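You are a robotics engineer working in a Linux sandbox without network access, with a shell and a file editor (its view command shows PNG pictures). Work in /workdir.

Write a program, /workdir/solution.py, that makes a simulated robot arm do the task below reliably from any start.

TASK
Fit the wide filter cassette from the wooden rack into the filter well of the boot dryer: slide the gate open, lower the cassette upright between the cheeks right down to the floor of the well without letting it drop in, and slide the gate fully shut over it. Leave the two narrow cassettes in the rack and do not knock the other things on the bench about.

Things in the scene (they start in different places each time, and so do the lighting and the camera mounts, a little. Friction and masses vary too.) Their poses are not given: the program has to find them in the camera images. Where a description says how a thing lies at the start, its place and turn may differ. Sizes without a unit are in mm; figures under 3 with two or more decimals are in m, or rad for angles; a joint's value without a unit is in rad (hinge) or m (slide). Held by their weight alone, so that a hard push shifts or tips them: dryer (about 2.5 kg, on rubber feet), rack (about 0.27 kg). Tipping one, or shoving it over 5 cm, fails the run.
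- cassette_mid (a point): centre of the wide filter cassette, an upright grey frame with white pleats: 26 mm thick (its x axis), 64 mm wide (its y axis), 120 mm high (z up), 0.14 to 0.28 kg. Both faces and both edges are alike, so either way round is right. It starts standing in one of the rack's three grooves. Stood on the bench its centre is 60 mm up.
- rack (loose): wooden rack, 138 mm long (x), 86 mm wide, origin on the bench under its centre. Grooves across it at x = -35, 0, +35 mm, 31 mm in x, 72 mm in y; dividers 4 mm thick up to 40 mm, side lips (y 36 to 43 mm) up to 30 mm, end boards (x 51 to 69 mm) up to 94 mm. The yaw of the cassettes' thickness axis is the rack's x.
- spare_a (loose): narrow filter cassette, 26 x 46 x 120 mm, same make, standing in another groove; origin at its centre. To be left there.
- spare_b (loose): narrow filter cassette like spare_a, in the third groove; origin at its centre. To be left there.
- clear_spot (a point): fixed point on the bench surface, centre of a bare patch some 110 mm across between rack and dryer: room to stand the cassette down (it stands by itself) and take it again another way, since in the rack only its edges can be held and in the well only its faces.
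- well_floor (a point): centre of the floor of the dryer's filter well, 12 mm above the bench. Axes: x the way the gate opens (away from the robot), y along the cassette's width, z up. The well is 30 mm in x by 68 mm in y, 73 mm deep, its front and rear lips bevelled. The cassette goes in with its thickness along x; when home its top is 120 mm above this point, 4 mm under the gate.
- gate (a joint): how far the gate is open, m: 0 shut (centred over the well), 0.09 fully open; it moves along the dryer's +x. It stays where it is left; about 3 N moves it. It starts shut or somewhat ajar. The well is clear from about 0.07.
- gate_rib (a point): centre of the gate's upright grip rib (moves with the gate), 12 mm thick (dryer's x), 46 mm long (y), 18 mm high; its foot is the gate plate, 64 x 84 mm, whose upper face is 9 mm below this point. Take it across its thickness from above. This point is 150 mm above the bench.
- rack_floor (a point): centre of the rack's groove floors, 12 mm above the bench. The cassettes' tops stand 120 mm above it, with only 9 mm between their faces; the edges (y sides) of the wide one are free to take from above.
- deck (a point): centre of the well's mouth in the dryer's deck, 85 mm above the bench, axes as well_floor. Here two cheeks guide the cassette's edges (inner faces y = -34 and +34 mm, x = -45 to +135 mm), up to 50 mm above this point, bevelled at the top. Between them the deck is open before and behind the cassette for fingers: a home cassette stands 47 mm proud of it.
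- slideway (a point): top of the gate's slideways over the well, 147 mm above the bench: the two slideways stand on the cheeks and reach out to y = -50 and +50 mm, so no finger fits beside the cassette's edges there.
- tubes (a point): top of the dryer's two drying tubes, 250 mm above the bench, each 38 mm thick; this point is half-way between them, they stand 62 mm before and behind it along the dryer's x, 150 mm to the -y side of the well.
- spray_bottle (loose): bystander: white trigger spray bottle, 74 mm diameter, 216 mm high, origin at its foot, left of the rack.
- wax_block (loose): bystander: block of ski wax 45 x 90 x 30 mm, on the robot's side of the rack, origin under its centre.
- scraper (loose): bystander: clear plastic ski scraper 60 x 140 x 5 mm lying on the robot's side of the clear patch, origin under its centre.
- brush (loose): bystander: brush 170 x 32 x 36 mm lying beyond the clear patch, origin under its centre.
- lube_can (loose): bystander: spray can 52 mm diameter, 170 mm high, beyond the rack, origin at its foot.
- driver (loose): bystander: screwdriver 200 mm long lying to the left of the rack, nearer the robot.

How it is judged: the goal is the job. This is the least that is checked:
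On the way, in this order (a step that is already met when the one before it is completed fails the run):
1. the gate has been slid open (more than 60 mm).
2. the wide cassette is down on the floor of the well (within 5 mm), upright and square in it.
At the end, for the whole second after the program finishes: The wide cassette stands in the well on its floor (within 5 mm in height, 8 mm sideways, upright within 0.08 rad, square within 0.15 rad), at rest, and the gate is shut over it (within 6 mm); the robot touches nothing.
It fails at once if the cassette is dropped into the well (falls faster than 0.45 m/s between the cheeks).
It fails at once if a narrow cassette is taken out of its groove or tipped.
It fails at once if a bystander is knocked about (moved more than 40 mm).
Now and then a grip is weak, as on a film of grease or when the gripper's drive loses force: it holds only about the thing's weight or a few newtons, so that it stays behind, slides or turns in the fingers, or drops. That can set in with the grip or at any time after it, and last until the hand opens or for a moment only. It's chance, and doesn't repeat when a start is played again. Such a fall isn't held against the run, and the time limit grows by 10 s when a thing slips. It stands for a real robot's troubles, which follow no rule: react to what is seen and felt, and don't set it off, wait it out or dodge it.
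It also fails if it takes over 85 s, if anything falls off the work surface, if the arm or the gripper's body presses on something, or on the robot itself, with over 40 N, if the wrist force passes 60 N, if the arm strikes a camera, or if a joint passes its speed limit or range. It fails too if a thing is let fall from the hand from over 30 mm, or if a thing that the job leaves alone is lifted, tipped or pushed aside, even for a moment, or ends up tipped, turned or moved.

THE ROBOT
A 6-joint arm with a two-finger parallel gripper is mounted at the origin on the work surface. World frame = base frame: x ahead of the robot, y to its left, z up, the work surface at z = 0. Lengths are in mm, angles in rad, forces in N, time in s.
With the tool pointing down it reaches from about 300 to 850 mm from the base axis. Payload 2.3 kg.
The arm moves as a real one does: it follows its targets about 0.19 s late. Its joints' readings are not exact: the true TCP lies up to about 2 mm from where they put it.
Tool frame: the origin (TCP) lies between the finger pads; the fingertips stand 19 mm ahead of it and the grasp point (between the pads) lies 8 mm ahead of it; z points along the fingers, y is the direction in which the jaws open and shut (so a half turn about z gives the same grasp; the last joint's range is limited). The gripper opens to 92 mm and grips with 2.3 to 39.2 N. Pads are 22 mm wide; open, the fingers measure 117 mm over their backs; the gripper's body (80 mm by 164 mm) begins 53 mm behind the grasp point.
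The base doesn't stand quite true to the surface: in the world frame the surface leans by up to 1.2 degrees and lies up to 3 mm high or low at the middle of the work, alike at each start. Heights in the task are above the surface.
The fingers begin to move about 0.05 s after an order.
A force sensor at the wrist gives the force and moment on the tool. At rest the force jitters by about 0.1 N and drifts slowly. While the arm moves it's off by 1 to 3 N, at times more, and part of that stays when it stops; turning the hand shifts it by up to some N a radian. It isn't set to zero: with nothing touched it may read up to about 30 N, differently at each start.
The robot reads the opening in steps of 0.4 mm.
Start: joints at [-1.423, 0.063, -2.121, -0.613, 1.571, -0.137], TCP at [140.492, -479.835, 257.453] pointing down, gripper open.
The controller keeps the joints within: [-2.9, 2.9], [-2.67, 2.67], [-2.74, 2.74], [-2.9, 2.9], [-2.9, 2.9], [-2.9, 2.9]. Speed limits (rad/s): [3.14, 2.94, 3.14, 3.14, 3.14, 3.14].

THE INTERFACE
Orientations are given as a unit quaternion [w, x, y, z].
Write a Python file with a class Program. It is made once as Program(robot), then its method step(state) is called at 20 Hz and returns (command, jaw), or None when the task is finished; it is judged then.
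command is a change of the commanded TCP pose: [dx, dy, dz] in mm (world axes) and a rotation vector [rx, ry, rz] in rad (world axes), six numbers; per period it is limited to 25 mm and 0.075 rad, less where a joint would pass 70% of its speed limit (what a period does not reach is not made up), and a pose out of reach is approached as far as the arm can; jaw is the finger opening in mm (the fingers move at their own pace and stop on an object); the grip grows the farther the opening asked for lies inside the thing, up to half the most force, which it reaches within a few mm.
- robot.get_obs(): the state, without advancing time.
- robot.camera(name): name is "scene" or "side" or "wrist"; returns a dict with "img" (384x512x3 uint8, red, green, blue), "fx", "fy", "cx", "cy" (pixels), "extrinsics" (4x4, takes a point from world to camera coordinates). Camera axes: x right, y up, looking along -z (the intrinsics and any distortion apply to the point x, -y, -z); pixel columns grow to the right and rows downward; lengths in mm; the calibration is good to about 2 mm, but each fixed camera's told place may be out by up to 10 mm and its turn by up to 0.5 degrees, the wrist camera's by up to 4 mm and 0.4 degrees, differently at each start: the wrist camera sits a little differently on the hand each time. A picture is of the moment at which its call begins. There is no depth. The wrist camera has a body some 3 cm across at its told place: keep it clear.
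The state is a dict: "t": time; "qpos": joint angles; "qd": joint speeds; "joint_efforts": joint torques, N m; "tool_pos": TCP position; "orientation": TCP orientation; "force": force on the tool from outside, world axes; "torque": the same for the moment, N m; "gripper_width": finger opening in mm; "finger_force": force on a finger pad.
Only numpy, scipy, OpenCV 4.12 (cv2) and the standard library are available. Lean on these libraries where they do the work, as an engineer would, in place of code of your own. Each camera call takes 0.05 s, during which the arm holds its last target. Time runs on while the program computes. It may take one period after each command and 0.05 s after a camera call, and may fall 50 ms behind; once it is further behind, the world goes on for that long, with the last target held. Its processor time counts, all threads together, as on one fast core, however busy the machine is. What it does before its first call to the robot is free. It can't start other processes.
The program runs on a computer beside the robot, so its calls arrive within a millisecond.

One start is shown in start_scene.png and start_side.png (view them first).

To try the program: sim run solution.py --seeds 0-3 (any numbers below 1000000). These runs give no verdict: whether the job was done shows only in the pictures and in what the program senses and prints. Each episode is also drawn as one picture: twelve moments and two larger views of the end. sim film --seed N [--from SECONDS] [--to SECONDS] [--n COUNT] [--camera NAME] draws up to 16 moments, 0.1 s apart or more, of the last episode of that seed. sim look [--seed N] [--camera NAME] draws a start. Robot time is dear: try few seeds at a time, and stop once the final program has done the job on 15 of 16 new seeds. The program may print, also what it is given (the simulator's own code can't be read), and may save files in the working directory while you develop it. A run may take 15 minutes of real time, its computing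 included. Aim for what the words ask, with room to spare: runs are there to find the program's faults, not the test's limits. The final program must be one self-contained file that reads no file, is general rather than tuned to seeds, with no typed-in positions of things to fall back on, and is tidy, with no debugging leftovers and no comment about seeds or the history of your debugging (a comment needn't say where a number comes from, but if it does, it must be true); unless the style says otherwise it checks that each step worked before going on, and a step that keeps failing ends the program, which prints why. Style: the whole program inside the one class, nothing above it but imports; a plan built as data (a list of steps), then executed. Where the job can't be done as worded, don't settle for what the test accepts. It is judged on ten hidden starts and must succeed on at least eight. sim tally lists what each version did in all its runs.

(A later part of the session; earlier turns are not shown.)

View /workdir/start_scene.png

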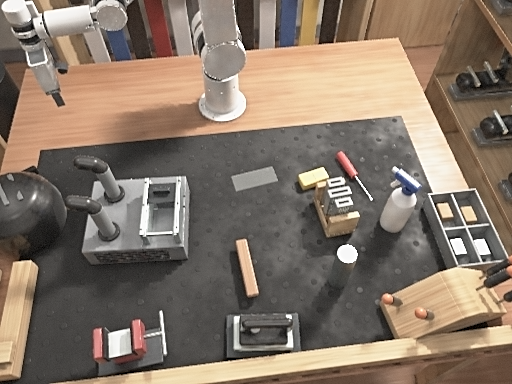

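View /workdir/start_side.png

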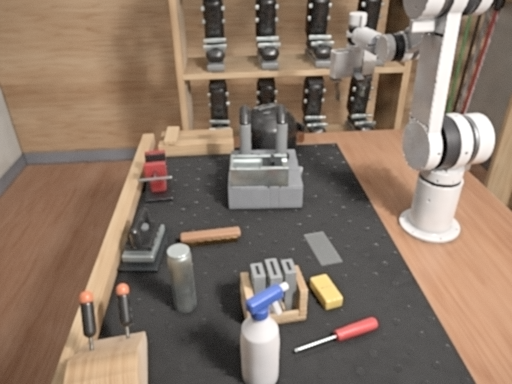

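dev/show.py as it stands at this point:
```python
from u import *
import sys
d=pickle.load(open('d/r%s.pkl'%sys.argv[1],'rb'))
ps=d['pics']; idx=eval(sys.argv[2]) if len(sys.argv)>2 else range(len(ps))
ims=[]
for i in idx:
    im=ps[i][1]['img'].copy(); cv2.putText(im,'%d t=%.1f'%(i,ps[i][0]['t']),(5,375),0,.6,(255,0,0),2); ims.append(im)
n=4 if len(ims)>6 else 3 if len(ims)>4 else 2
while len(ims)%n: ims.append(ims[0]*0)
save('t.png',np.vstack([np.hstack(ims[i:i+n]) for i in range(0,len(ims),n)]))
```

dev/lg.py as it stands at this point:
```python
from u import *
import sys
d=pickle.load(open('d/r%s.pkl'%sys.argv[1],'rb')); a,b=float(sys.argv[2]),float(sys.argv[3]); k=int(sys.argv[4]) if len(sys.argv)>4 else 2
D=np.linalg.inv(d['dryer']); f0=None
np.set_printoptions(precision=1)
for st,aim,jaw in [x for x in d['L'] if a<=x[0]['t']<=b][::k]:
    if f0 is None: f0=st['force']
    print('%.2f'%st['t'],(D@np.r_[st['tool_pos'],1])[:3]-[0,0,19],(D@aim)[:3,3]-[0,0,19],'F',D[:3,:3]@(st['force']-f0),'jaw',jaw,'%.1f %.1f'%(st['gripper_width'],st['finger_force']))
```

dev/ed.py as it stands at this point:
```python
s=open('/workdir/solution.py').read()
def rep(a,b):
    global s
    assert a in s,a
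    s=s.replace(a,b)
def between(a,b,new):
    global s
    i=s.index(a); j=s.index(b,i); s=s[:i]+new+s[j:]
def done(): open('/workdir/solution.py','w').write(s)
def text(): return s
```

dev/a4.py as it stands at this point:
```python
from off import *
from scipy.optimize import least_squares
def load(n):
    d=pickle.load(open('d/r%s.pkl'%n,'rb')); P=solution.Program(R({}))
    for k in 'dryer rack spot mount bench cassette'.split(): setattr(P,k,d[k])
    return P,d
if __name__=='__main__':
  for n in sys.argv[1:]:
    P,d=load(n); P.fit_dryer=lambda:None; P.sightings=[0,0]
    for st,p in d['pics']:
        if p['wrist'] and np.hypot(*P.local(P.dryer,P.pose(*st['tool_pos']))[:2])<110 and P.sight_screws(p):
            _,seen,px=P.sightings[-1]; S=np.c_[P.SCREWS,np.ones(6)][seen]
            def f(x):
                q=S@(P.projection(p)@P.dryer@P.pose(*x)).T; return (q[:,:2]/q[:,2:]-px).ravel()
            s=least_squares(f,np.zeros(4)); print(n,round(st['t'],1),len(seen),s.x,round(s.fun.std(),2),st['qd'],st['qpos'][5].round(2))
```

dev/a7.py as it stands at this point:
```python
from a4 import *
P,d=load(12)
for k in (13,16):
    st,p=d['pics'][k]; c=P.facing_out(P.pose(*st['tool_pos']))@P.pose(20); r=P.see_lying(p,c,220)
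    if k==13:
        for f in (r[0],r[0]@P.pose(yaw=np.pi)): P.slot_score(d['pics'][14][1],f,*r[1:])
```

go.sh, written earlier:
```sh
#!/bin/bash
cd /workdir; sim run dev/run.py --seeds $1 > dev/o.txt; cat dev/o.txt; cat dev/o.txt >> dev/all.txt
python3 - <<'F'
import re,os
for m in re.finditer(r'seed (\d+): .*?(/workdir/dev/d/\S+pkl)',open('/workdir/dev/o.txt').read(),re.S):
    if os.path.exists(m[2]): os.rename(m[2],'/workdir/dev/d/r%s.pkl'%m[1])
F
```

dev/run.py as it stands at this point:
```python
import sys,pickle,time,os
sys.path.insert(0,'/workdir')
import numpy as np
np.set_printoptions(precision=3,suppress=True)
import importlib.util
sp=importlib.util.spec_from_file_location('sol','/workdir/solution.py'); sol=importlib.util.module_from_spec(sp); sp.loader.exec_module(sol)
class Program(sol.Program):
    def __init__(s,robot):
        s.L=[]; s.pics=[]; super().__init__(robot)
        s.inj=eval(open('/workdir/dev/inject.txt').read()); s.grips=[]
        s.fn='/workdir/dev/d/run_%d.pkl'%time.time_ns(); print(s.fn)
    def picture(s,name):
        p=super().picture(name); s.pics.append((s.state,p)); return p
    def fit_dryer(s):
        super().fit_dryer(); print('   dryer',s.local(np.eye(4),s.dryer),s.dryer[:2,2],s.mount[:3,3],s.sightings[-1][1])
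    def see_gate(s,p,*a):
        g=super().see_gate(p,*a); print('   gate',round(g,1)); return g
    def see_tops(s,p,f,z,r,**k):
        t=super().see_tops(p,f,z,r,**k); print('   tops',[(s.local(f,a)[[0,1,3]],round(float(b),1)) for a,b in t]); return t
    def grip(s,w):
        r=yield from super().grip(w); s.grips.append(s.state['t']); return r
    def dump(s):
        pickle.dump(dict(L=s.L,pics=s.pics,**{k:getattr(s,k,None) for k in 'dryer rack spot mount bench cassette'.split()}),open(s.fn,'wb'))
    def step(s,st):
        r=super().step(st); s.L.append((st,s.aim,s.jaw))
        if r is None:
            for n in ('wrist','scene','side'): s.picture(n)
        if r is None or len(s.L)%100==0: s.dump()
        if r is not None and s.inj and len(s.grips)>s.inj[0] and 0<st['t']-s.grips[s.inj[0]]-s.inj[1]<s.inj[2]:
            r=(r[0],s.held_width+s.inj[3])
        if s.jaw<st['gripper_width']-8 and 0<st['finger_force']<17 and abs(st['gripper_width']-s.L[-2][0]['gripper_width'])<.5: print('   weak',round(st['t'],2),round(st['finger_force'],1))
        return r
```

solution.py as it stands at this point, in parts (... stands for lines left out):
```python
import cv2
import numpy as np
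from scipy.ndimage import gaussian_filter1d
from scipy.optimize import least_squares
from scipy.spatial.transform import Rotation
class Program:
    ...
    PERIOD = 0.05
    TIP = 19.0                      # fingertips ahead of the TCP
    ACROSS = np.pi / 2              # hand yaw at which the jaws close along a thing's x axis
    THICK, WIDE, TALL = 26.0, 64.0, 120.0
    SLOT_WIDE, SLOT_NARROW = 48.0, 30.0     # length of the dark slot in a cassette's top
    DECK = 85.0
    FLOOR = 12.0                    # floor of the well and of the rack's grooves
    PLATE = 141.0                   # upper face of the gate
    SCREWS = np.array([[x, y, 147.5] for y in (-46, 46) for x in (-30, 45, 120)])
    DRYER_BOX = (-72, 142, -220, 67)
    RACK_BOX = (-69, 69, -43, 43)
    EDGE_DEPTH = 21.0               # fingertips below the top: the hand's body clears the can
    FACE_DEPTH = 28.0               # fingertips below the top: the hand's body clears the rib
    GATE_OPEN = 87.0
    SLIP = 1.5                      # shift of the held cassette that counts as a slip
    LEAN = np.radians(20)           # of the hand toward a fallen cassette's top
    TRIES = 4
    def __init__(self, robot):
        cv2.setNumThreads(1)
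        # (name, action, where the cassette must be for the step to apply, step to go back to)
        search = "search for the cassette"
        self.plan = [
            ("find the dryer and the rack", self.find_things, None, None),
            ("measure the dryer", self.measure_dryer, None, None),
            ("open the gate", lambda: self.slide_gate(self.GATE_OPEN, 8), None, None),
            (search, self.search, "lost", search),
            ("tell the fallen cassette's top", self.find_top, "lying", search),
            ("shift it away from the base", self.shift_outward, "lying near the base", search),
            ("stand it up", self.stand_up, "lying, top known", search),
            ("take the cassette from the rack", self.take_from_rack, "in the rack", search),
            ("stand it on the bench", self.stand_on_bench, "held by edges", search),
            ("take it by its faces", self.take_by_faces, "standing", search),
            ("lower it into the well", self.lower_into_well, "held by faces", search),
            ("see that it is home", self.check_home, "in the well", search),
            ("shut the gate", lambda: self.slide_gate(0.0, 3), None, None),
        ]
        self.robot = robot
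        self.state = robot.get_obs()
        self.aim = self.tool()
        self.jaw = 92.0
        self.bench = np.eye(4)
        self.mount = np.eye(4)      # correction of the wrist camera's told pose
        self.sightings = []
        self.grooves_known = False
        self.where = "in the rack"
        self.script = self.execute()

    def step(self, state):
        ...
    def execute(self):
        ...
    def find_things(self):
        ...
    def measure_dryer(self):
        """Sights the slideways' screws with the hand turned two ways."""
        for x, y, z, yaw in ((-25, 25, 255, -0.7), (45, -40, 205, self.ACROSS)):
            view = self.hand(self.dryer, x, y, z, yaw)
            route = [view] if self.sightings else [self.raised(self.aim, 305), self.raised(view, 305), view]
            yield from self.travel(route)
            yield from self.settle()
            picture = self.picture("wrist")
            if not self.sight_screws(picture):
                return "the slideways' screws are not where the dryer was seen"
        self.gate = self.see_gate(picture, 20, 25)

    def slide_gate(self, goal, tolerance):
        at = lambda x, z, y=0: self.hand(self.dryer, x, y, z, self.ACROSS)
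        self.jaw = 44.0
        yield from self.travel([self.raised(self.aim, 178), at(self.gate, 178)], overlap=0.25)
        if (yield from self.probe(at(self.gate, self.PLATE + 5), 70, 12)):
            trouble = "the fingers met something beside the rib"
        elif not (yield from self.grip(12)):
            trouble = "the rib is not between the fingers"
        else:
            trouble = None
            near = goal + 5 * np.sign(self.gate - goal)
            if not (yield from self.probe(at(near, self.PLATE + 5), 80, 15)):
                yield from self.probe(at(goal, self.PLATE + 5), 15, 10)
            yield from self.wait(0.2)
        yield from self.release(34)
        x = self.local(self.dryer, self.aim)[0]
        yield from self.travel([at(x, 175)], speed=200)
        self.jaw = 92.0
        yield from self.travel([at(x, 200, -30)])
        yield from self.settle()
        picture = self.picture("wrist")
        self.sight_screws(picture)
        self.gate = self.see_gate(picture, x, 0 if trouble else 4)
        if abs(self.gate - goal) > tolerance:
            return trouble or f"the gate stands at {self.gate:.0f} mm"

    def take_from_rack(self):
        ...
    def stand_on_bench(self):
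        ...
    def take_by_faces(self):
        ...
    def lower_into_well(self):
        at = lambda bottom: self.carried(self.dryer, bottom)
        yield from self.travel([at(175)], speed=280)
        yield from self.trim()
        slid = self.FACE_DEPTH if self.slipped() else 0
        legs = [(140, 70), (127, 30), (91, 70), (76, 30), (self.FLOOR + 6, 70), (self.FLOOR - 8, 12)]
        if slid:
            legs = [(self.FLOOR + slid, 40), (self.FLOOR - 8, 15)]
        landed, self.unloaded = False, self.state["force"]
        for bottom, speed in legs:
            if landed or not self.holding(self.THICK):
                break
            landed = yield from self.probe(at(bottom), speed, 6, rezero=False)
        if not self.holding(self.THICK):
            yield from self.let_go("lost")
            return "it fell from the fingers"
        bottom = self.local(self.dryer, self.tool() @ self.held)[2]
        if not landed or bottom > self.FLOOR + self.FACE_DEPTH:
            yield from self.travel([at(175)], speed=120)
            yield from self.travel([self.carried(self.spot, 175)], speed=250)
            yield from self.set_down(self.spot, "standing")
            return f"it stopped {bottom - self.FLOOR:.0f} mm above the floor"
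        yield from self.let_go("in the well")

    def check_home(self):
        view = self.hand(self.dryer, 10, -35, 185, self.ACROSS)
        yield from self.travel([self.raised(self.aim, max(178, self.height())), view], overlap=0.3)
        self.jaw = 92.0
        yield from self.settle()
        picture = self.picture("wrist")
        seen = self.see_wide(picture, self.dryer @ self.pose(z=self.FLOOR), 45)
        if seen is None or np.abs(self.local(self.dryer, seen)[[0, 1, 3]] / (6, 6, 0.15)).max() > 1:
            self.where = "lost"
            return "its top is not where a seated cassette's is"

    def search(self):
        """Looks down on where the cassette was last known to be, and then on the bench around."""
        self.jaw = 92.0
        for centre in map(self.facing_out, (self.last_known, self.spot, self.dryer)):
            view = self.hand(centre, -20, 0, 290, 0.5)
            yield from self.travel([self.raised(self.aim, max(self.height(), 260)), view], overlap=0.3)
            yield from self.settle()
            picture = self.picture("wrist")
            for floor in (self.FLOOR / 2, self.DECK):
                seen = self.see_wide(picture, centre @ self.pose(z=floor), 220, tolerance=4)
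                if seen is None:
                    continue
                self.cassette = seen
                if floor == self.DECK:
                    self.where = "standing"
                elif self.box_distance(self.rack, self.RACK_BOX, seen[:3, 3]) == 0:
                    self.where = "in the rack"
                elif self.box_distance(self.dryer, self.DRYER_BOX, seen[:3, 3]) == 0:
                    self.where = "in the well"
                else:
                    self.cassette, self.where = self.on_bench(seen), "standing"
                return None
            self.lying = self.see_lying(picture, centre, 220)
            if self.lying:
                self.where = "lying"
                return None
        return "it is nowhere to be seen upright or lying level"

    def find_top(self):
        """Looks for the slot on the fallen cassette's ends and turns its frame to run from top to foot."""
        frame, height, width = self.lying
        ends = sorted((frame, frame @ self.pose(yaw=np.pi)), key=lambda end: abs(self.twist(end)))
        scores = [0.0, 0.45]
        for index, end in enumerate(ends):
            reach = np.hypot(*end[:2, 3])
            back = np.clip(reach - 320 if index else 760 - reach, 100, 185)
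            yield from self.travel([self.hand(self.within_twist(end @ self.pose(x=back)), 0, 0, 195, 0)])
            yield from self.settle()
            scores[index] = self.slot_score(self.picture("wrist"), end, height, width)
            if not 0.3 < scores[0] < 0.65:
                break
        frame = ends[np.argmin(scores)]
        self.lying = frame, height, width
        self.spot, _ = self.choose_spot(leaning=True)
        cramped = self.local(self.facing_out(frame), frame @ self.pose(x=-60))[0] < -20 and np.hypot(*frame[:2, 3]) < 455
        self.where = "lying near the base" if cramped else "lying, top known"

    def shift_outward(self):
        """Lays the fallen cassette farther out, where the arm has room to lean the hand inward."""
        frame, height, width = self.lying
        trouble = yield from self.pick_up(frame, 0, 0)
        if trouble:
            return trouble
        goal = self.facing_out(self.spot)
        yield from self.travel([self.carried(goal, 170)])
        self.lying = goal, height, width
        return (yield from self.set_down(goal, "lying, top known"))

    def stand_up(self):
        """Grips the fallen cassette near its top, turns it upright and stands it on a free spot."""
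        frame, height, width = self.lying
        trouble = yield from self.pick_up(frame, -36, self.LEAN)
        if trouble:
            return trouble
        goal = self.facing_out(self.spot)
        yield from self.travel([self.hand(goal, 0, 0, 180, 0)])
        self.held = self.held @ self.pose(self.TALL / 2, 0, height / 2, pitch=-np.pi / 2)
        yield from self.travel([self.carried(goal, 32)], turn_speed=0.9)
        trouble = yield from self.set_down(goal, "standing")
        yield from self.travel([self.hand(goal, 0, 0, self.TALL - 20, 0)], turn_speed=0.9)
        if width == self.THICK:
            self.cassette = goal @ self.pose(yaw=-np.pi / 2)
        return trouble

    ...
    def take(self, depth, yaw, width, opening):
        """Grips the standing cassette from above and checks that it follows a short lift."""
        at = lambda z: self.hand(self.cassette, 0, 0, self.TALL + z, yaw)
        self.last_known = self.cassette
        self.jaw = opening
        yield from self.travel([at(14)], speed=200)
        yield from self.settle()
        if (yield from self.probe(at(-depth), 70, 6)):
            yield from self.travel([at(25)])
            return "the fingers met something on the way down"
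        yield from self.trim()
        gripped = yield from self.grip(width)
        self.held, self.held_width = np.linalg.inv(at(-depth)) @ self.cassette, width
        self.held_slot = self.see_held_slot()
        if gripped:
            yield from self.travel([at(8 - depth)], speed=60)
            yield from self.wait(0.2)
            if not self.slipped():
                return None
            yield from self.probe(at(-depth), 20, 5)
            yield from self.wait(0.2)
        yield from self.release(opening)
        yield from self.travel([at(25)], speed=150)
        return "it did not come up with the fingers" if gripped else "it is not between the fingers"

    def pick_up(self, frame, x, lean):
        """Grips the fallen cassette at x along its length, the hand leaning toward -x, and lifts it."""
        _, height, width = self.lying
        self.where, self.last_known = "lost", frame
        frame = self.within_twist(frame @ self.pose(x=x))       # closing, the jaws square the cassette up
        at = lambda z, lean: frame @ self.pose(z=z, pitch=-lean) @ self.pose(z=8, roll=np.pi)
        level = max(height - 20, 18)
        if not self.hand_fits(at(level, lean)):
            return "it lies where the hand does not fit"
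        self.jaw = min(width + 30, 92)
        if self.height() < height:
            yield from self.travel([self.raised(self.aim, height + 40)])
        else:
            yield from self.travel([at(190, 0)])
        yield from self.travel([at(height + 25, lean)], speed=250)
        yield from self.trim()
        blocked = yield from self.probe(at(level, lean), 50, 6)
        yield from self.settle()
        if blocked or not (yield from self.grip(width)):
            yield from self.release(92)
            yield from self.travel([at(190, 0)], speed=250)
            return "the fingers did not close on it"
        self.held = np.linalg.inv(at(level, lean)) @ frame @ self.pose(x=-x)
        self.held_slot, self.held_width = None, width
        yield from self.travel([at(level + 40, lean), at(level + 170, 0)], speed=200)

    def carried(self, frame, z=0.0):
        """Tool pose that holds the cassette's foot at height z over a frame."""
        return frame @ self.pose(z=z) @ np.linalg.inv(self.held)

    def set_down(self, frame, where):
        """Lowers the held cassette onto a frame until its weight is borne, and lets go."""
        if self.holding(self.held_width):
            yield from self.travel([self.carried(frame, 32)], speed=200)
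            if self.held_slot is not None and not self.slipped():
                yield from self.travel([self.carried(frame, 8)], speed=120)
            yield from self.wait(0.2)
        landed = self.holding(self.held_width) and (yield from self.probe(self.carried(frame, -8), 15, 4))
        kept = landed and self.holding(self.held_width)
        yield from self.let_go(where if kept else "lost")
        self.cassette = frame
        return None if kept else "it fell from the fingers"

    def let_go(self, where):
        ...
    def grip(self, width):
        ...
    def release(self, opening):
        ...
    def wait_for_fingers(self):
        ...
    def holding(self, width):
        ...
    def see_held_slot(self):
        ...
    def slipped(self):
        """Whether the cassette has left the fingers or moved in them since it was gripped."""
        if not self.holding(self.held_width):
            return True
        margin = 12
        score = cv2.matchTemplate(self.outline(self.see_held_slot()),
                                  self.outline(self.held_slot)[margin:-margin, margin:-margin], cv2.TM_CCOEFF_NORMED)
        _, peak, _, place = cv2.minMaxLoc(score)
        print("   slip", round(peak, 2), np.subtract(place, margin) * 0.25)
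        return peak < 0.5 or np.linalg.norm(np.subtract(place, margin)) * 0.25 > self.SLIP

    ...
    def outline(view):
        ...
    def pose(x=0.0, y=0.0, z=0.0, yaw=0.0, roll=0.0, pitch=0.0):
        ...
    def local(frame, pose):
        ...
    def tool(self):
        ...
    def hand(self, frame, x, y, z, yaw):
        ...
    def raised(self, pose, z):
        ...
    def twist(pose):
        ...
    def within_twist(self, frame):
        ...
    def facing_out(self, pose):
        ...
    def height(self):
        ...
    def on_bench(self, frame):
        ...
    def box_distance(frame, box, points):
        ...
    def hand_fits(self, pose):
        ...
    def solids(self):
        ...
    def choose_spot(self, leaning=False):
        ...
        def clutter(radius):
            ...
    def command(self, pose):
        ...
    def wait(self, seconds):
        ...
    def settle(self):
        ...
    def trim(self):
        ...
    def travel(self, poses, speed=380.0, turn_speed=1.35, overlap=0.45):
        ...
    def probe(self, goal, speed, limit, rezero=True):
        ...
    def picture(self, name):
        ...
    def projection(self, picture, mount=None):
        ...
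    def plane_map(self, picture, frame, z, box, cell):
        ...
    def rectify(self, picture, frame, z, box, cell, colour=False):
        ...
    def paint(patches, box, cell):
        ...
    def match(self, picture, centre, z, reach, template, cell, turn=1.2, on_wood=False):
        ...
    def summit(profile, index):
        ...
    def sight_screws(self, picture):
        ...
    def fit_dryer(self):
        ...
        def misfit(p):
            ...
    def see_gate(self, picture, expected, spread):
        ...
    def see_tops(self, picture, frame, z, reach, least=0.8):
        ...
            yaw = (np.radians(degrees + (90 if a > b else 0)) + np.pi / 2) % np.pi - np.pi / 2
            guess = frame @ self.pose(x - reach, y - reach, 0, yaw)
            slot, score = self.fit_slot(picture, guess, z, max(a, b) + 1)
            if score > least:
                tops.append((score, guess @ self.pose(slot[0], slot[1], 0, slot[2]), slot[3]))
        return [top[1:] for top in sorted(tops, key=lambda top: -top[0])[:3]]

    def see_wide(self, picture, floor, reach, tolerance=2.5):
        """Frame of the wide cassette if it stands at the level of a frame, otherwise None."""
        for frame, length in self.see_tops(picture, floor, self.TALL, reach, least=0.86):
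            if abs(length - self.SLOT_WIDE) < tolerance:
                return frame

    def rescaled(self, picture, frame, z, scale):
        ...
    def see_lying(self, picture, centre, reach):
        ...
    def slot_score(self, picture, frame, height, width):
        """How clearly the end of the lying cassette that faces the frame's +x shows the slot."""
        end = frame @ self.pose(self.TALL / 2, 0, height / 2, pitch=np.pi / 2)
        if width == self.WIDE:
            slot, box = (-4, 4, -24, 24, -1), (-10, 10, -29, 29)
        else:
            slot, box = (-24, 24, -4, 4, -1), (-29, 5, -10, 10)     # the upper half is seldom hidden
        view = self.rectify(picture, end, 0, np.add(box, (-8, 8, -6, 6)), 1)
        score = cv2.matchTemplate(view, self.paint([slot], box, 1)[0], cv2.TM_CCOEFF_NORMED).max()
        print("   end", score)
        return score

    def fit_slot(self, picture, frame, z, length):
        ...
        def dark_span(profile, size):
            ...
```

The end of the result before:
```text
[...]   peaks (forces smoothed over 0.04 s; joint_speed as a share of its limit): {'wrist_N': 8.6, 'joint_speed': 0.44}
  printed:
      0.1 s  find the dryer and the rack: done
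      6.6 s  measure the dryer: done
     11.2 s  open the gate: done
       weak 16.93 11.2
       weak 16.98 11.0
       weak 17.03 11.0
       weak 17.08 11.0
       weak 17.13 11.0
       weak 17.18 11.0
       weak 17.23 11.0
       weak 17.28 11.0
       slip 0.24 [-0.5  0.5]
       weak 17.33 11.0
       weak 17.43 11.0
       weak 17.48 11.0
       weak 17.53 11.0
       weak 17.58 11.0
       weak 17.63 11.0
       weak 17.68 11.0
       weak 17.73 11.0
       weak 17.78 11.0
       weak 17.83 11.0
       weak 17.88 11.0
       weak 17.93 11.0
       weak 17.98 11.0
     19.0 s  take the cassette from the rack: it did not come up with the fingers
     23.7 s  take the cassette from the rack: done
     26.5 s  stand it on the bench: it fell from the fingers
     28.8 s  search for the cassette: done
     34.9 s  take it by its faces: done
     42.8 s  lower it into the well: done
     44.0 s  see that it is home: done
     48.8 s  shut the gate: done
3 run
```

```bash
cd /workdir/dev; python3 show.py 14 "[13,14,15,16,17,18]"; python3 lg.py 15 16.3 19 2
```

View /workdir/dev/t.png

```text
16.33 [-244.1  474.   115.8] [-244.3  474.3  115.1] F [0. 0. 0.] jaw 88 87.9 0.0
16.43 [-244.2  473.9  115.2] [-244.3  474.3  115.1] F [-0.2 -0.2 -0.3] jaw 50.0 87.9 0.0
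16.53 [-244.3  473.8  114.8] [-244.3  474.3  115.1] F [-0.2 -0.5 -0.1] jaw 50.0 79.7 0.0
16.63 [-244.3  473.8  114.7] [-244.3  474.3  115.1] F [-0.2 -0.4 -0. ] jaw 50.0 67.3 0.0
16.73 [-244.4  473.9  114.7] [-244.3  474.3  115.1] F [ 0.1 -0.6 -0.1] jaw 50.0 63.8 19.6
16.83 [-244.3  473.9  114.7] [-244.3  474.3  116.2] F [ 0.1 -0.7 -0.2] jaw 50.0 63.8 19.6
16.98 [-244.3  474.   114.7] [-244.3  474.3  121.7] F [-0.3 -0.3  0.5] jaw 50.0 63.8 11.0
17.08 [-244.6  473.7  114.9] [-244.3  474.3  123.1] F [-0.2  0.  -1.2] jaw 50.0 63.8 11.0
17.18 [-244.7  473.6  118.1] [-244.3  474.3  123.1] F [-0.6  0.3 -1.4] jaw 50.0 63.8 11.0
17.28 [-244.1  474.2  122.2] [-244.3  474.3  123.1] F [-0.7 -0.7 -1.2] jaw 50.0 63.8 11.0
17.43 [-244.1  474.3  123.2] [-244.3  474.3  121.4] F [ 0.3 -1.   0.4] jaw 50.0 63.8 11.0
17.53 [-244.1  474.3  123.2] [-244.3  474.3  119.6] F [ 0.4 -1.1  0.9] jaw 50.0 63.8 11.0
17.63 [-244.1  474.3  122.1] [-244.3  474.3  117.8] F [ 0.2 -1.   1.3] jaw 50.0 63.8 11.0
17.73 [-243.9  474.6  120.6] [-244.3  474.3  116. ] F [ 0.2 -1.1  0.9] jaw 50.0 63.8 11.0
17.83 [-243.9  474.7  118.5] [-244.3  474.3  115.1] F [ 0.5 -1.   0.7] jaw 50.0 63.8 11.0
17.93 [-244.2  474.4  116.4] [-244.3  474.3  115.1] F [ 0.1 -0.8  1.2] jaw 50.0 63.8 11.0
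18.03 [-244.4  474.2  115. ] [-244.3  474.3  115.1] F [ 0.2 -0.7  1.2] jaw 88 63.8 11.0
18.13 [-244.5  474.1  114.7] [-244.3  474.3  115.1] F [-0.  -0.5  0.2] jaw 88 66.9 0.0
18.23 [-244.5  474.2  114.7] [-244.3  474.3  115.1] F [-0.  -0.3  0.1] jaw 88 78.2 0.0
18.33 [-244.5  474.3  114.8] [-244.3  474.3  115.1] F [-0.  -0.4  0. ] jaw 88 86.7 0.0
18.43 [-244.5  474.3  114.8] [-244.3  474.3  115.1] F [ 0.  -0.3  0.1] jaw 88 87.9 0.0
18.53 [-244.5  474.3  114.8] [-244.3  474.3  119.9] F [-0.  -0.3  0.1] jaw 88 87.9 0.0
18.63 [-244.5  474.3  114.9] [-244.4  474.3  132.1] F [-0.1 -0.   0. ] jaw 88 87.9 0.0
18.73 [-245.6  473.2  116.8] [-244.4  474.2  146.8] F [ 0.1 -0.4 -0.6] jaw 88 87.9 0.0
18.83 [-245.7  472.9  126.5] [-244.4  474.2  158. ] F [-1.2 -0.1 -0.6] jaw 88 87.9 0.0
18.93 [-244.6  473.9  141.9] [-244.4  474.2  161.1] F [-1.1 -0.4 -0.2] jaw 88 87.9 0.0
```

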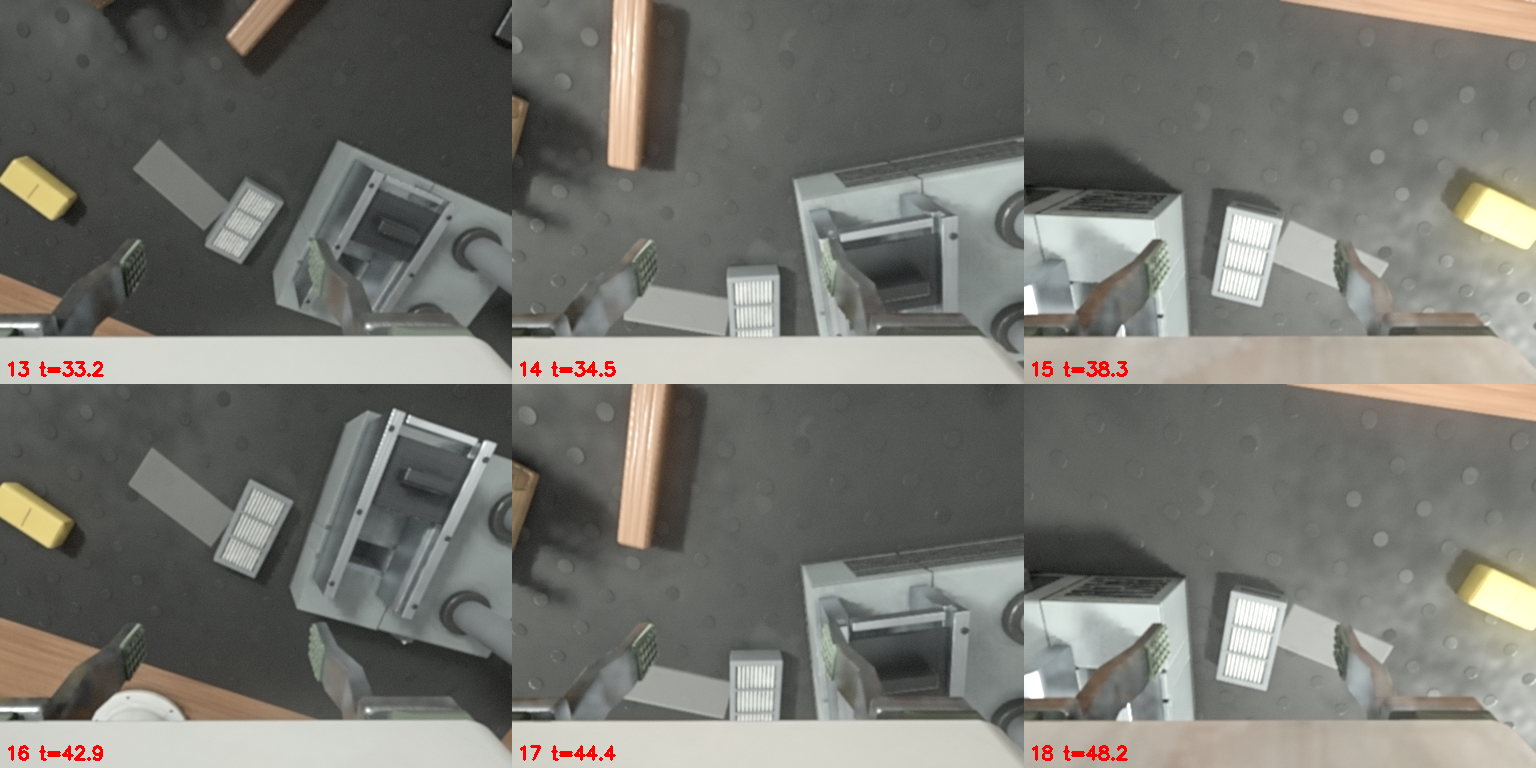

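```bash
cd /workdir/dev; python3 - <<'E'
from ed import *
between("    def pick_up","    def carried(",'''    def fallen_grasp(self, x, lean, side=0):
        """Tool pose for the fallen cassette, x along its length, or None if the hand does not fit.

        The hand leans toward -x; side (+1 or -1) also moves and rolls it that way along y.
        """
        frame, height, _ = self.lying
        frame = self.within_twist(frame @ self.pose(x=x))       # closing, the jaws square the cassette up
        level = max(height - 20, 18) + 5 * abs(side)
        grasp = frame @ self.pose(0, 10 * side, level, 0, -0.17 * side, -lean) @ self.pose(z=8, roll=np.pi)
        if self.hand_fits(grasp):
            return grasp

    def pick_up(self, x, lean):
        """Grips the fallen cassette and lifts it clear of the dryer and the rack."""
        frame, height, width = self.lying
        self.where, self.last_known = "lost", frame
        grasps = (self.fallen_grasp(x, lean, side) for side in ((0,) if lean else (0, 1, -1)))
        grasp = next((grasp for grasp in grasps if grasp is not None), None)
        if grasp is None:
            return "it lies where the hand does not fit"
        above = self.hand(self.on_bench(grasp), 0, 0, 180, 0)
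        self.jaw = min(width + 40, 92)
        if self.height() < height:
            yield from self.travel([self.raised(self.aim, height + 20)])
        else:
            yield from self.travel([above])
        yield from self.travel([self.raised(grasp, height + 15)], speed=250)
        yield from self.trim()
        blocked = yield from self.probe(grasp, 50, 6)
        yield from self.settle()
        if blocked or not (yield from self.grip(width)):
            yield from self.release(92)
            yield from self.travel([above], speed=250)
            return "the fingers did not close on it"
        level = self.local(self.bench, grasp)[2] - 8
        self.held = np.linalg.inv(self.pose(x, 0, level, pitch=-lean) @ self.pose(z=8, roll=np.pi))
        self.held_slot, self.held_width = None, width
        yield from self.travel([self.raised(grasp, height + 60), above], speed=200)

''')
rep("self.pick_up(frame, 0, 0)","self.pick_up(0, 0)")
rep("self.pick_up(frame, -36, self.LEAN)","self.pick_up(-self.NEAR_TOP, self.LEAN)")
rep("    TRIES = 4","    NEAR_TOP = 36.0                 # from its middle to where a fallen cassette is gripped\n    TRIES = 4")
between("        cramped = ","    def shift_outward",'''        folded = abs(self.twist(frame)) < 1.3 and np.hypot(*frame[:2, 3]) < 455
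        cramped = folded or self.fallen_grasp(-self.NEAR_TOP, self.LEAN) is None
        self.where = "lying cramped" if cramped else "lying free"

''')
rep('''("shift it away from the base", self.shift_outward, "lying near the base", search)''','''("lay it in the open", self.lay_in_open, "lying cramped", search)''')
rep('"lying, top known"','"lying free"')
rep('''    def shift_outward(self):
        """Lays the fallen cassette farther out, where the arm has room to lean the hand inward."""
        frame, height''','''    def lay_in_open(self):
        """Moves the fallen cassette from near the base or an obstacle to where the hand can lean."""
        _, height''')
rep('''        frame, height, width = self.lying
        trouble = yield from self.pick_up(-''','''        _, height, width = self.lying
        trouble = yield from self.pick_up(-''')
between("        view = self.rectify(picture, end","        print(\"   end\"",'''        view = self.rectify(picture, end, 0, np.add(box, (-8, 8, -4, 4)), 1)
        template = self.paint([slot], box, 1)[0]
        across = lambda image: gaussian_filter1d(image, 2, axis=0, order=1)     # blind to the end's upper rim
        score = cv2.matchTemplate(across(view), across(template), cv2.TM_CCOEFF_NORMED).max()
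''')
done()
E
cat > a7.py <<'E'
from a4 import *
import shutil; shutil.copy('d/edge12.pkl','d/rE.pkl')
for n,k,ks in (('E',13,[14]),(14,13,[14,15]),(14,16,[17,18])):
    P,d=load(n); st,p=d['pics'][k]; c=P.facing_out(P.pose(*st['tool_pos']))@P.pose(20); r=P.see_lying(p,c,220)
    ends=sorted((r[0],r[0]@P.pose(yaw=np.pi)),key=lambda e:abs(P.twist(e)))
    for e,j in zip(ends,ks): P.slot_score(d['pics'][j][1],e,*r[1:])
E
python3 a7.py
```

```text
   lying 26.0 0.26 [242.952  21.802  -0.      0.8  ]
   lying 64.0 0.81 [ 31.278 -94.382  -0.     -1.36 ]
   end 0.94231886
   lying 26.0 0.82 [-104.621  -42.653   -0.      -0.08 ]
   lying 64.0 0.59 [-93.824  63.736  -0.      1.28 ]
   end 0.25297412
   end 0.85952485
   lying 26.0 0.95 [ 1.029  1.208 -0.     0.08 ]
   lying 64.0 0.55 [-10.311  99.19    0.      1.36 ]
   end 0.03193442
   end 0.5692196
```

```bash
cd /workdir/dev; python3 - <<'E'
from ed import *
rep('''            yield from self.travel([self.carried(frame, 32)], speed=200)
            if self.held_slot is not None and not self.slipped():
                yield from self.travel([self.carried(frame, 8)], speed=120)
''','''            slack = 14 if self.held_slot is None else 32 if self.slipped() else 8
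            yield from self.travel([self.carried(frame, slack)], speed=180)
''')
rep("self.travel([self.carried(goal, 32)], turn_speed=0.9)","self.travel([self.carried(goal, 24)], turn_speed=0.9)")
done()
E
cat > F <<'E'
#!/bin/bash
grep -v '/workdir\|dryer \[\|slip 1\|slip 0.9\|tops\|gate [-0-9]\|weak\|printed' 
E
chmod +x F; echo "(2,2.0,0.5,1.5)" > inject.txt; ./go.sh 14 | ./F;  echo "(2,2.35,0.5,1.5)" > inject.txt; ./go.sh 16,17 | ./F
```

```text
seed 14: ran (47.8 s, 0.2 s of it while the program computed)
  peaks (forces smoothed over 0.04 s; joint_speed as a share of its limit): {'wrist_N': 13.83, 'joint_speed': 0.59}
      0.1 s  find the dryer and the rack: done
      6.0 s  measure the dryer: done
     10.7 s  open the gate: done
       slip 0.24 [-0.5   1.25]
     18.4 s  take the cassette from the rack: it did not come up with the fingers
     22.9 s  take the cassette from the rack: done
     25.6 s  stand it on the bench: it fell from the fingers
     27.3 s  search for the cassette: done
     32.8 s  take it by its faces: done
     40.3 s  lower it into the well: done
     41.4 s  see that it is home: done
     46.3 s  shut the gate: done
1 run
seed 16: ran (51.77 s, 0.87 s of it while the program computed)
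  peaks (forces smoothed over 0.04 s; joint_speed as a share of its limit): {'wrist_N': 10.16, 'joint_speed': 0.55}
      0.1 s  find the dryer and the rack: done
      6.8 s  measure the dryer: done
     11.3 s  open the gate: done
     17.2 s  take the cassette from the rack: done
     20.7 s  stand it on the bench: done
     27.4 s  take it by its faces: done
     29.8 s  lower it into the well: it fell from the fingers
       lying 26.0 0.85 [-52.34  204.907   0.     -0.72 ]
       lying 64.0 0.62 [-110.217  -60.792    0.       1.28 ]
     31.3 s  search for the cassette: done
       end 0.8148659
     33.2 s  tell the fallen cassette's top: done
     33.2 s  lay it in the open: it lies where the hand does not fit
       lying 26.0 0.75 [-1.63  -0.931  0.    -1.12 ]
       lying 64.0 0.73 [128.333 229.811   0.      0.4  ]
     35.7 s  search for the cassette: done
       end 0.761498
     38.1 s  tell the fallen cassette's top: done
     38.1 s  lay it in the open: it lies where the hand does not fit
       lying 26.0 0.63 [-1.502  0.391  0.    -1.04 ]
       lying 64.0 0.63 [128.333 229.811  -0.      0.4  ]
       lying 26.0 0.77 [77.924 86.778 -0.    -0.96 ]
       lying 64.0 0.63 [-98.131 -43.595   0.      1.36 ]
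     41.9 s  search for the cassette: done
       end 0.7681146
     44.2 s  tell the fallen cassette's top: done
     44.2 s  lay it in the open: it lies where the hand does not fit
       lying 26.0 0.59 [-2.501  0.869  0.    -1.12 ]
       lying 64.0 0.58 [-5.23  -2.673 -0.    -1.12 ]
       lying 26.0 0.77 [77.924 86.778 -0.    -0.96 ]
       lying 64.0 0.63 [-98.131 -43.595   0.      1.36 ]
     48.0 s  search for the cassette: done
       end 0.7591912
     50.3 s  tell the fallen cassette's top: done
     50.3 s  lay it in the open: it lies where the hand does not fit
    Giving up, cannot lay it in the open: it lies where the hand does not fit
seed 17: ran (46.34 s, 1.59 s of it while the program computed)
  peaks (forces smoothed over 0.04 s; joint_speed as a share of its limit): {'wrist_N': 11.43, 'joint_speed': 0.53}
      0.1 s  find the dryer and the rack: done
      6.4 s  measure the dryer: done
     11.2 s  open the gate: done
     17.3 s  take the cassette from the rack: done
     21.4 s  stand it on the bench: done
     28.1 s  take it by its faces: done
     30.3 s  lower it into the well: it fell from the fingers
       lying 26.0 0.08 [-130.989    5.772    0.       1.52 ]
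       lying 64.0 0.69 [-84.648 -49.648   0.     -1.36 ]
       lying 26.0 0.26 [269.071 -46.324   0.      0.64 ]
       lying 64.0 0.63 [-122.317   24.984    0.       1.36 ]
       lying 26.0 0.11 [-102.374  -90.241    0.      -0.24 ]
       lying 64.0 0.68 [-165.418  130.877    0.      -1.12 ]
     34.6 s  search for the cassette: it is nowhere to be seen upright or lying level
       lying 26.0 0.08 [-135.457   26.983    0.      -0.24 ]
       lying 64.0 0.7 [-84.648 -49.648   0.     -1.36 ]
       lying 26.0 0.21 [264.177 -38.067   0.      1.04 ]
       lying 64.0 0.63 [-122.317   24.984    0.       1.36 ]
       lying 26.0 0.11 [-123.883 -113.508    0.       0.4  ]
       lying 64.0 0.68 [-165.418  130.877    0.      -1.12 ]
     37.9 s  search for the cassette: it is nowhere to be seen upright or lying level
       lying 26.0 0.08 [-133.835  227.752   -0.       0.88 ]
       lying 64.0 0.7 [-84.648 -49.648   0.     -1.36 ]
       lying 26.0 0.19 [266.272 -45.914   0.      0.64 ]
       lying 64.0 0.63 [-122.317   24.984    0.       1.36 ]
       lying 26.0 0.12 [-100.544 -115.617    0.       1.12 ]
       lying 64.0 0.69 [-165.418  130.877    0.      -1.12 ]
     41.2 s  search for the cassette: it is nowhere to be seen upright or lying level
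       lying 26.0 0.08 [-130.898   36.287   -0.      -1.52 ]
       lying 64.0 0.7 [-84.648 -49.648   0.     -1.36 ]
       lying 26.0 0.23 [266.939 -42.236   0.      0.48 ]
       lying 64.0 0.63 [-122.317   24.984    0.       1.36 ]
       lying 26.0 0.12 [ -99.611 -103.981    0.      -1.36 ]
       lying 64.0 0.68 [-165.418  130.877    0.      -1.12 ]
     44.7 s  search for the cassette: it is nowhere to be seen upright or lying level
    Giving up, cannot search for the cassette: it is nowhere to be seen upright or lying level
2 run
```

```bash
cd /workdir/dev; python3 show.py 16 "[13,14,-2,-1]"; cp t.png t2.png; python3 show.py 17 "[13,15,-2,-1]"; python3 -c "
import cv2,numpy as np
cv2.imwrite('t.png',np.hstack([cv2.imread('t2.png'),cv2.imread('t.png')]))"; grep -B3 -A3 "slip 0.24" all.txt | tail -12
```

View /workdir/dev/t.png

```text
       slip 0.24 [-0.5  0.5]
       weak 17.33 11.0
       weak 17.43 11.0
       weak 17.48 11.0
--
       weak 16.55 14.4
       weak 16.6 14.4
       weak 16.65 14.4
       slip 0.24 [-0.5   1.25]
       weak 16.7 14.4
       weak 16.8 14.4
       weak 16.85 14.4
```

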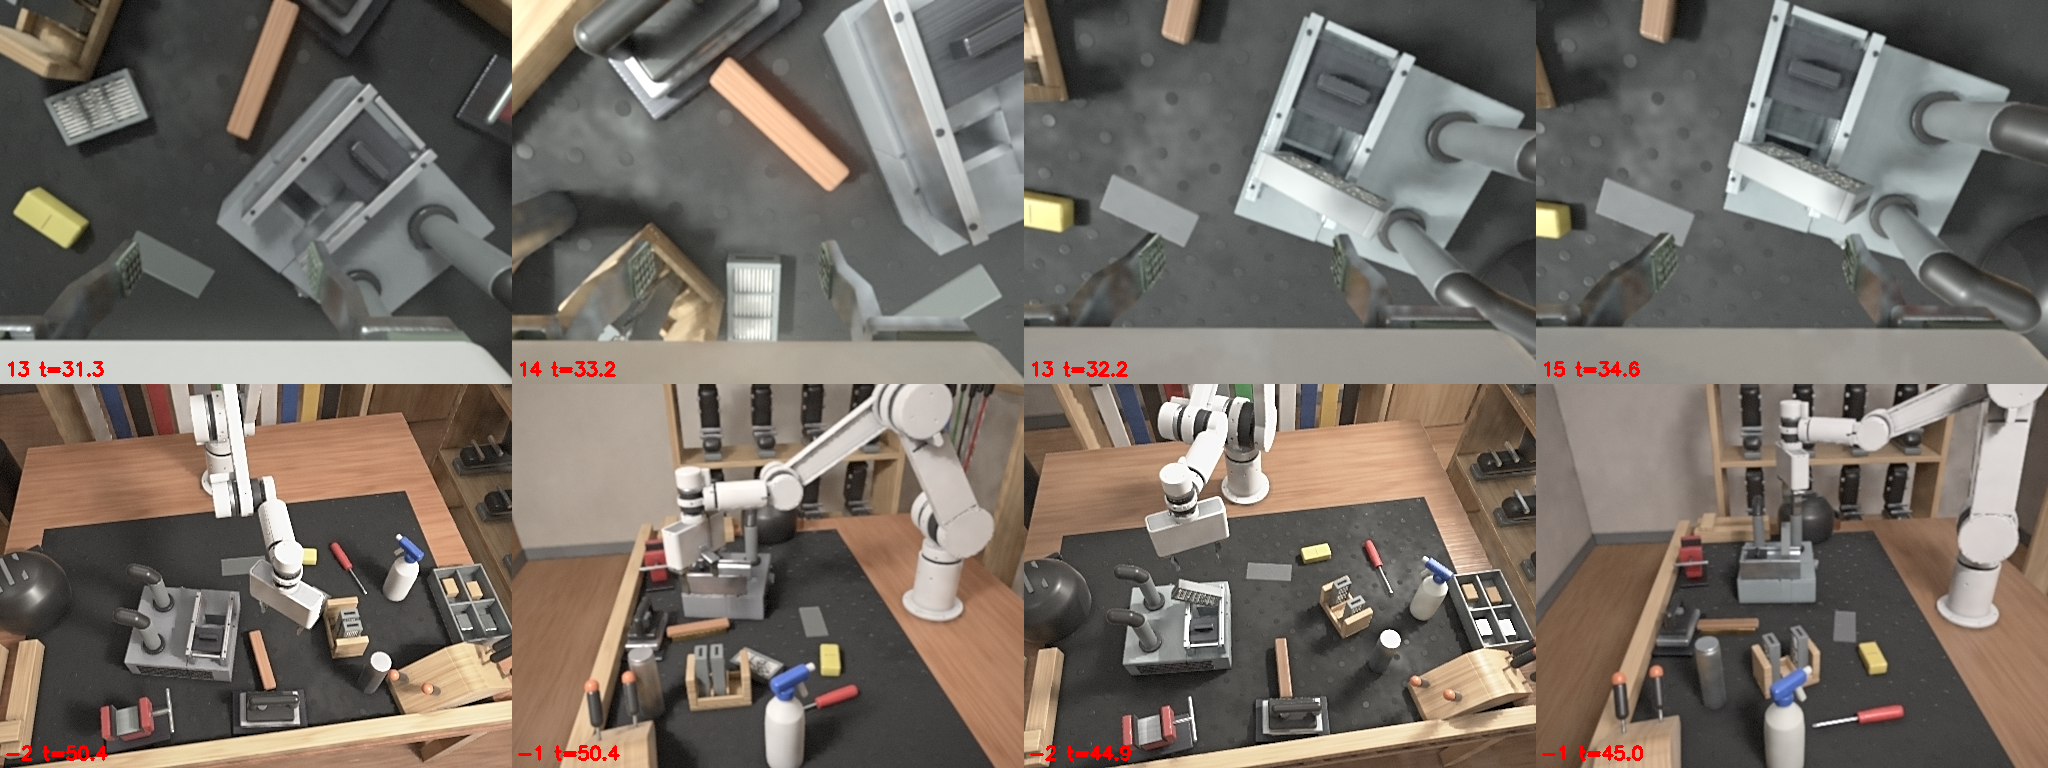

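```bash
cd /workdir/dev; python3 - <<'E'
from ed import *
between("    def pick_up","        above = self.hand(self.on_bench(grasp)",'''    def pick_up(self, places, lean, sides):
        """Grips the fallen cassette in the first way that fits and lifts it clear of the obstacles."""
        frame, height, width = self.lying
        self.where, self.last_known = "lost", frame
        ways = [(x, self.fallen_grasp(x, lean, side)) for side in sides for x in places]
        x, grasp = next((way for way in ways if way[1] is not None), (None, None))
        if grasp is None:
            return "it lies where the hand does not fit"
''')
rep("self.pick_up(0, 0)","self.pick_up((0, -20, 20, -40, 40), 0, (0, 1, -1))")
rep("self.pick_up(-self.NEAR_TOP, self.LEAN)","self.pick_up((-self.NEAR_TOP,), self.LEAN, (0,))")
rep("(-25, 25, 255, -0.7)","(0, 10, 255, -0.7)")
rep('''        yield from self.travel([self.raised(self.aim, 178), at(self.gate, 178)], overlap=0.25)
        if (yield from self.probe(at(self.gate, self.PLATE + 5), 70, 12)):''','''        yield from self.travel([self.raised(self.aim, 178), at(self.gate, 178), at(self.gate, 164)], overlap=0.25)
        if (yield from self.probe(at(self.gate, self.PLATE + 5), 25, 8)):''')
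rep('''        if not self.holding(self.held_width):
            return True
''','''        if not self.holding(self.held_width) or self.state["finger_force"] < 0.8 * self.held_force:
            return True
''')
rep('''"""Whether the cassette has left the fingers or moved in them since it was gripped."""''','''"""Whether the grip has weakened, or the cassette has moved in it, since it was taken."""''')
rep("        self.held_slot = self.see_held_slot()\n","        self.held_slot, self.held_force = self.see_held_slot(), self.state[\"finger_force\"]\n")
rep('''        slid = self.FACE_DEPTH if self.slipped() else 0
        legs = [(140, 70), (127, 30), (91, 70), (76, 30), (self.FLOOR + 6, 70), (self.FLOOR - 8, 12)]
        if slid:
            legs = [(self.FLOOR + slid, 40), (self.FLOOR - 8, 15)]
''','''        # (height of the foot, speed): slow past the cheeks' bevels and the well's lips, and onto the floor
        legs = [(140, 70), (127, 30), (91, 70), (76, 30), (self.FLOOR + 6, 70), (self.FLOOR - 8, 12)]
        if self.slipped():
            legs = [(self.FLOOR + self.FACE_DEPTH, 35), (self.FLOOR - 8, 15)]
''')
rep('''        yield from self.let_go("in the well")
''','''        yield from self.let_go("home" if bottom < self.FLOOR + 3 else "in the well")
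''')
rep('''    def check_home(self):
''','''    def check_home(self):
        """Checks by eye on a cassette that was not felt to land on the well's floor."""
''')
rep('''        view = self.hand(self.dryer, 10, -35, 185, self.ACROSS)
        yield from self.travel([self.raised(self.aim, max(178, self.height())), view], overlap=0.3)
        self.jaw = 92.0
        yield from self.settle()
        picture = self.picture("wrist")
        seen = self.see_wide(picture, self.dryer''','''        view = self.hand(self.dryer, 10, -45, 185, self.ACROSS)
        yield from self.travel([self.raised(self.aim, max(178, self.height())), view], overlap=0.3)
        self.jaw = 92.0
        yield from self.settle()
        seen = self.see_wide(self.picture("wrist"), self.dryer''')
rep('''            return "its top is not where a seated cassette's is"
''','''            return "its top is not where a seated cassette's is"
        self.where = "home"
''')
rep("def see_wide(self, picture, floor, reach, tolerance=2.5):","def see_wide(self, picture, floor, reach, tolerance=2.5, least=0.8):")
rep("reach, least=0.86):\n            if abs","reach, least):\n            if abs")
rep("220, tolerance=4)","220, tolerance=4, least=0.86)")
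done()
s=open('run.py').read()
s=s.replace("def see_tops(s,p,f,z,r,**k):","def see_tops(s,p,f,z,r,*k):").replace("see_tops(p,f,z,r,**k)","see_tops(p,f,z,r,*k)")
s=s.replace("        if r is not None and s.inj and len(s.grips)>s.inj[0] and 0<st['t']-s.grips[s.inj[0]]-s.inj[1]<s.inj[2]:","        if s.inj and s.where==s.inj[0] and s.t0 is None: s.t0=st['t']\n        if r is not None and s.t0 and 0<=st['t']-s.t0-s.inj[1]<s.inj[2]:").replace("s.grips=[]","s.grips=[]; s.t0=None")
open('run.py','w').write(s)
E
echo "('held by faces',0.3,0.5,1.5)" > inject.txt; ./go.sh 14,18,19 | ./F
```

```text
seed 14: ran (53.28 s, 0.28 s of it while the program computed)
  peaks (forces smoothed over 0.04 s; joint_speed as a share of its limit): {'wrist_N': 12.44, 'joint_speed': 0.59}
      0.1 s  find the dryer and the rack: done
      6.1 s  measure the dryer: done
     11.2 s  open the gate: done
     17.9 s  take the cassette from the rack: done
     22.2 s  stand it on the bench: done
     29.0 s  take it by its faces: done
     31.6 s  lower it into the well: it fell from the fingers
     33.3 s  search for the cassette: done
     39.7 s  take it by its faces: done
     46.2 s  lower it into the well: done
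     51.8 s  shut the gate: done
seed 18: ran (80.37 s, 0.27 s of it while the program computed)
  peaks (forces smoothed over 0.04 s; joint_speed as a share of its limit): {'wrist_N': 35.54, 'joint_speed': 0.69}
      0.1 s  find the dryer and the rack: done
      6.3 s  measure the dryer: done
     11.2 s  open the gate: done
     18.3 s  take the cassette from the rack: it did not come up with the fingers
     23.0 s  take the cassette from the rack: done
     27.4 s  stand it on the bench: done
     34.1 s  take it by its faces: done
     36.5 s  lower it into the well: it fell from the fingers
       lying 26.0 0.84 [-73.034   0.962   0.     -0.08 ]
       lying 64.0 0.74 [ 99.129 279.326  -0.      0.32 ]
     38.0 s  search for the cassette: done
       end 0.04919765
     39.4 s  tell the fallen cassette's top: done
     48.5 s  lay it in the open: done
     59.7 s  stand it up: done
     67.0 s  take it by its faces: done
     73.2 s  lower it into the well: done
     78.9 s  shut the gate: done
seed 19: ran (50.78 s, 0.28 s of it while the program computed)
  peaks (forces smoothed over 0.04 s; joint_speed as a share of its limit): {'wrist_N': 14.12, 'joint_speed': 0.62}
      0.1 s  find the dryer and the rack: done
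      6.3 s  measure the dryer: done
     11.4 s  open the gate: done
     17.4 s  take the cassette from the rack: done
     21.3 s  stand it on the bench: done
     28.0 s  take it by its faces: done
     30.2 s  lower it into the well: it fell from the fingers
     31.7 s  search for the cassette: done
     37.8 s  take it by its faces: done
     43.7 s  lower it into the well: done
     49.3 s  shut the gate: done
3 run
```

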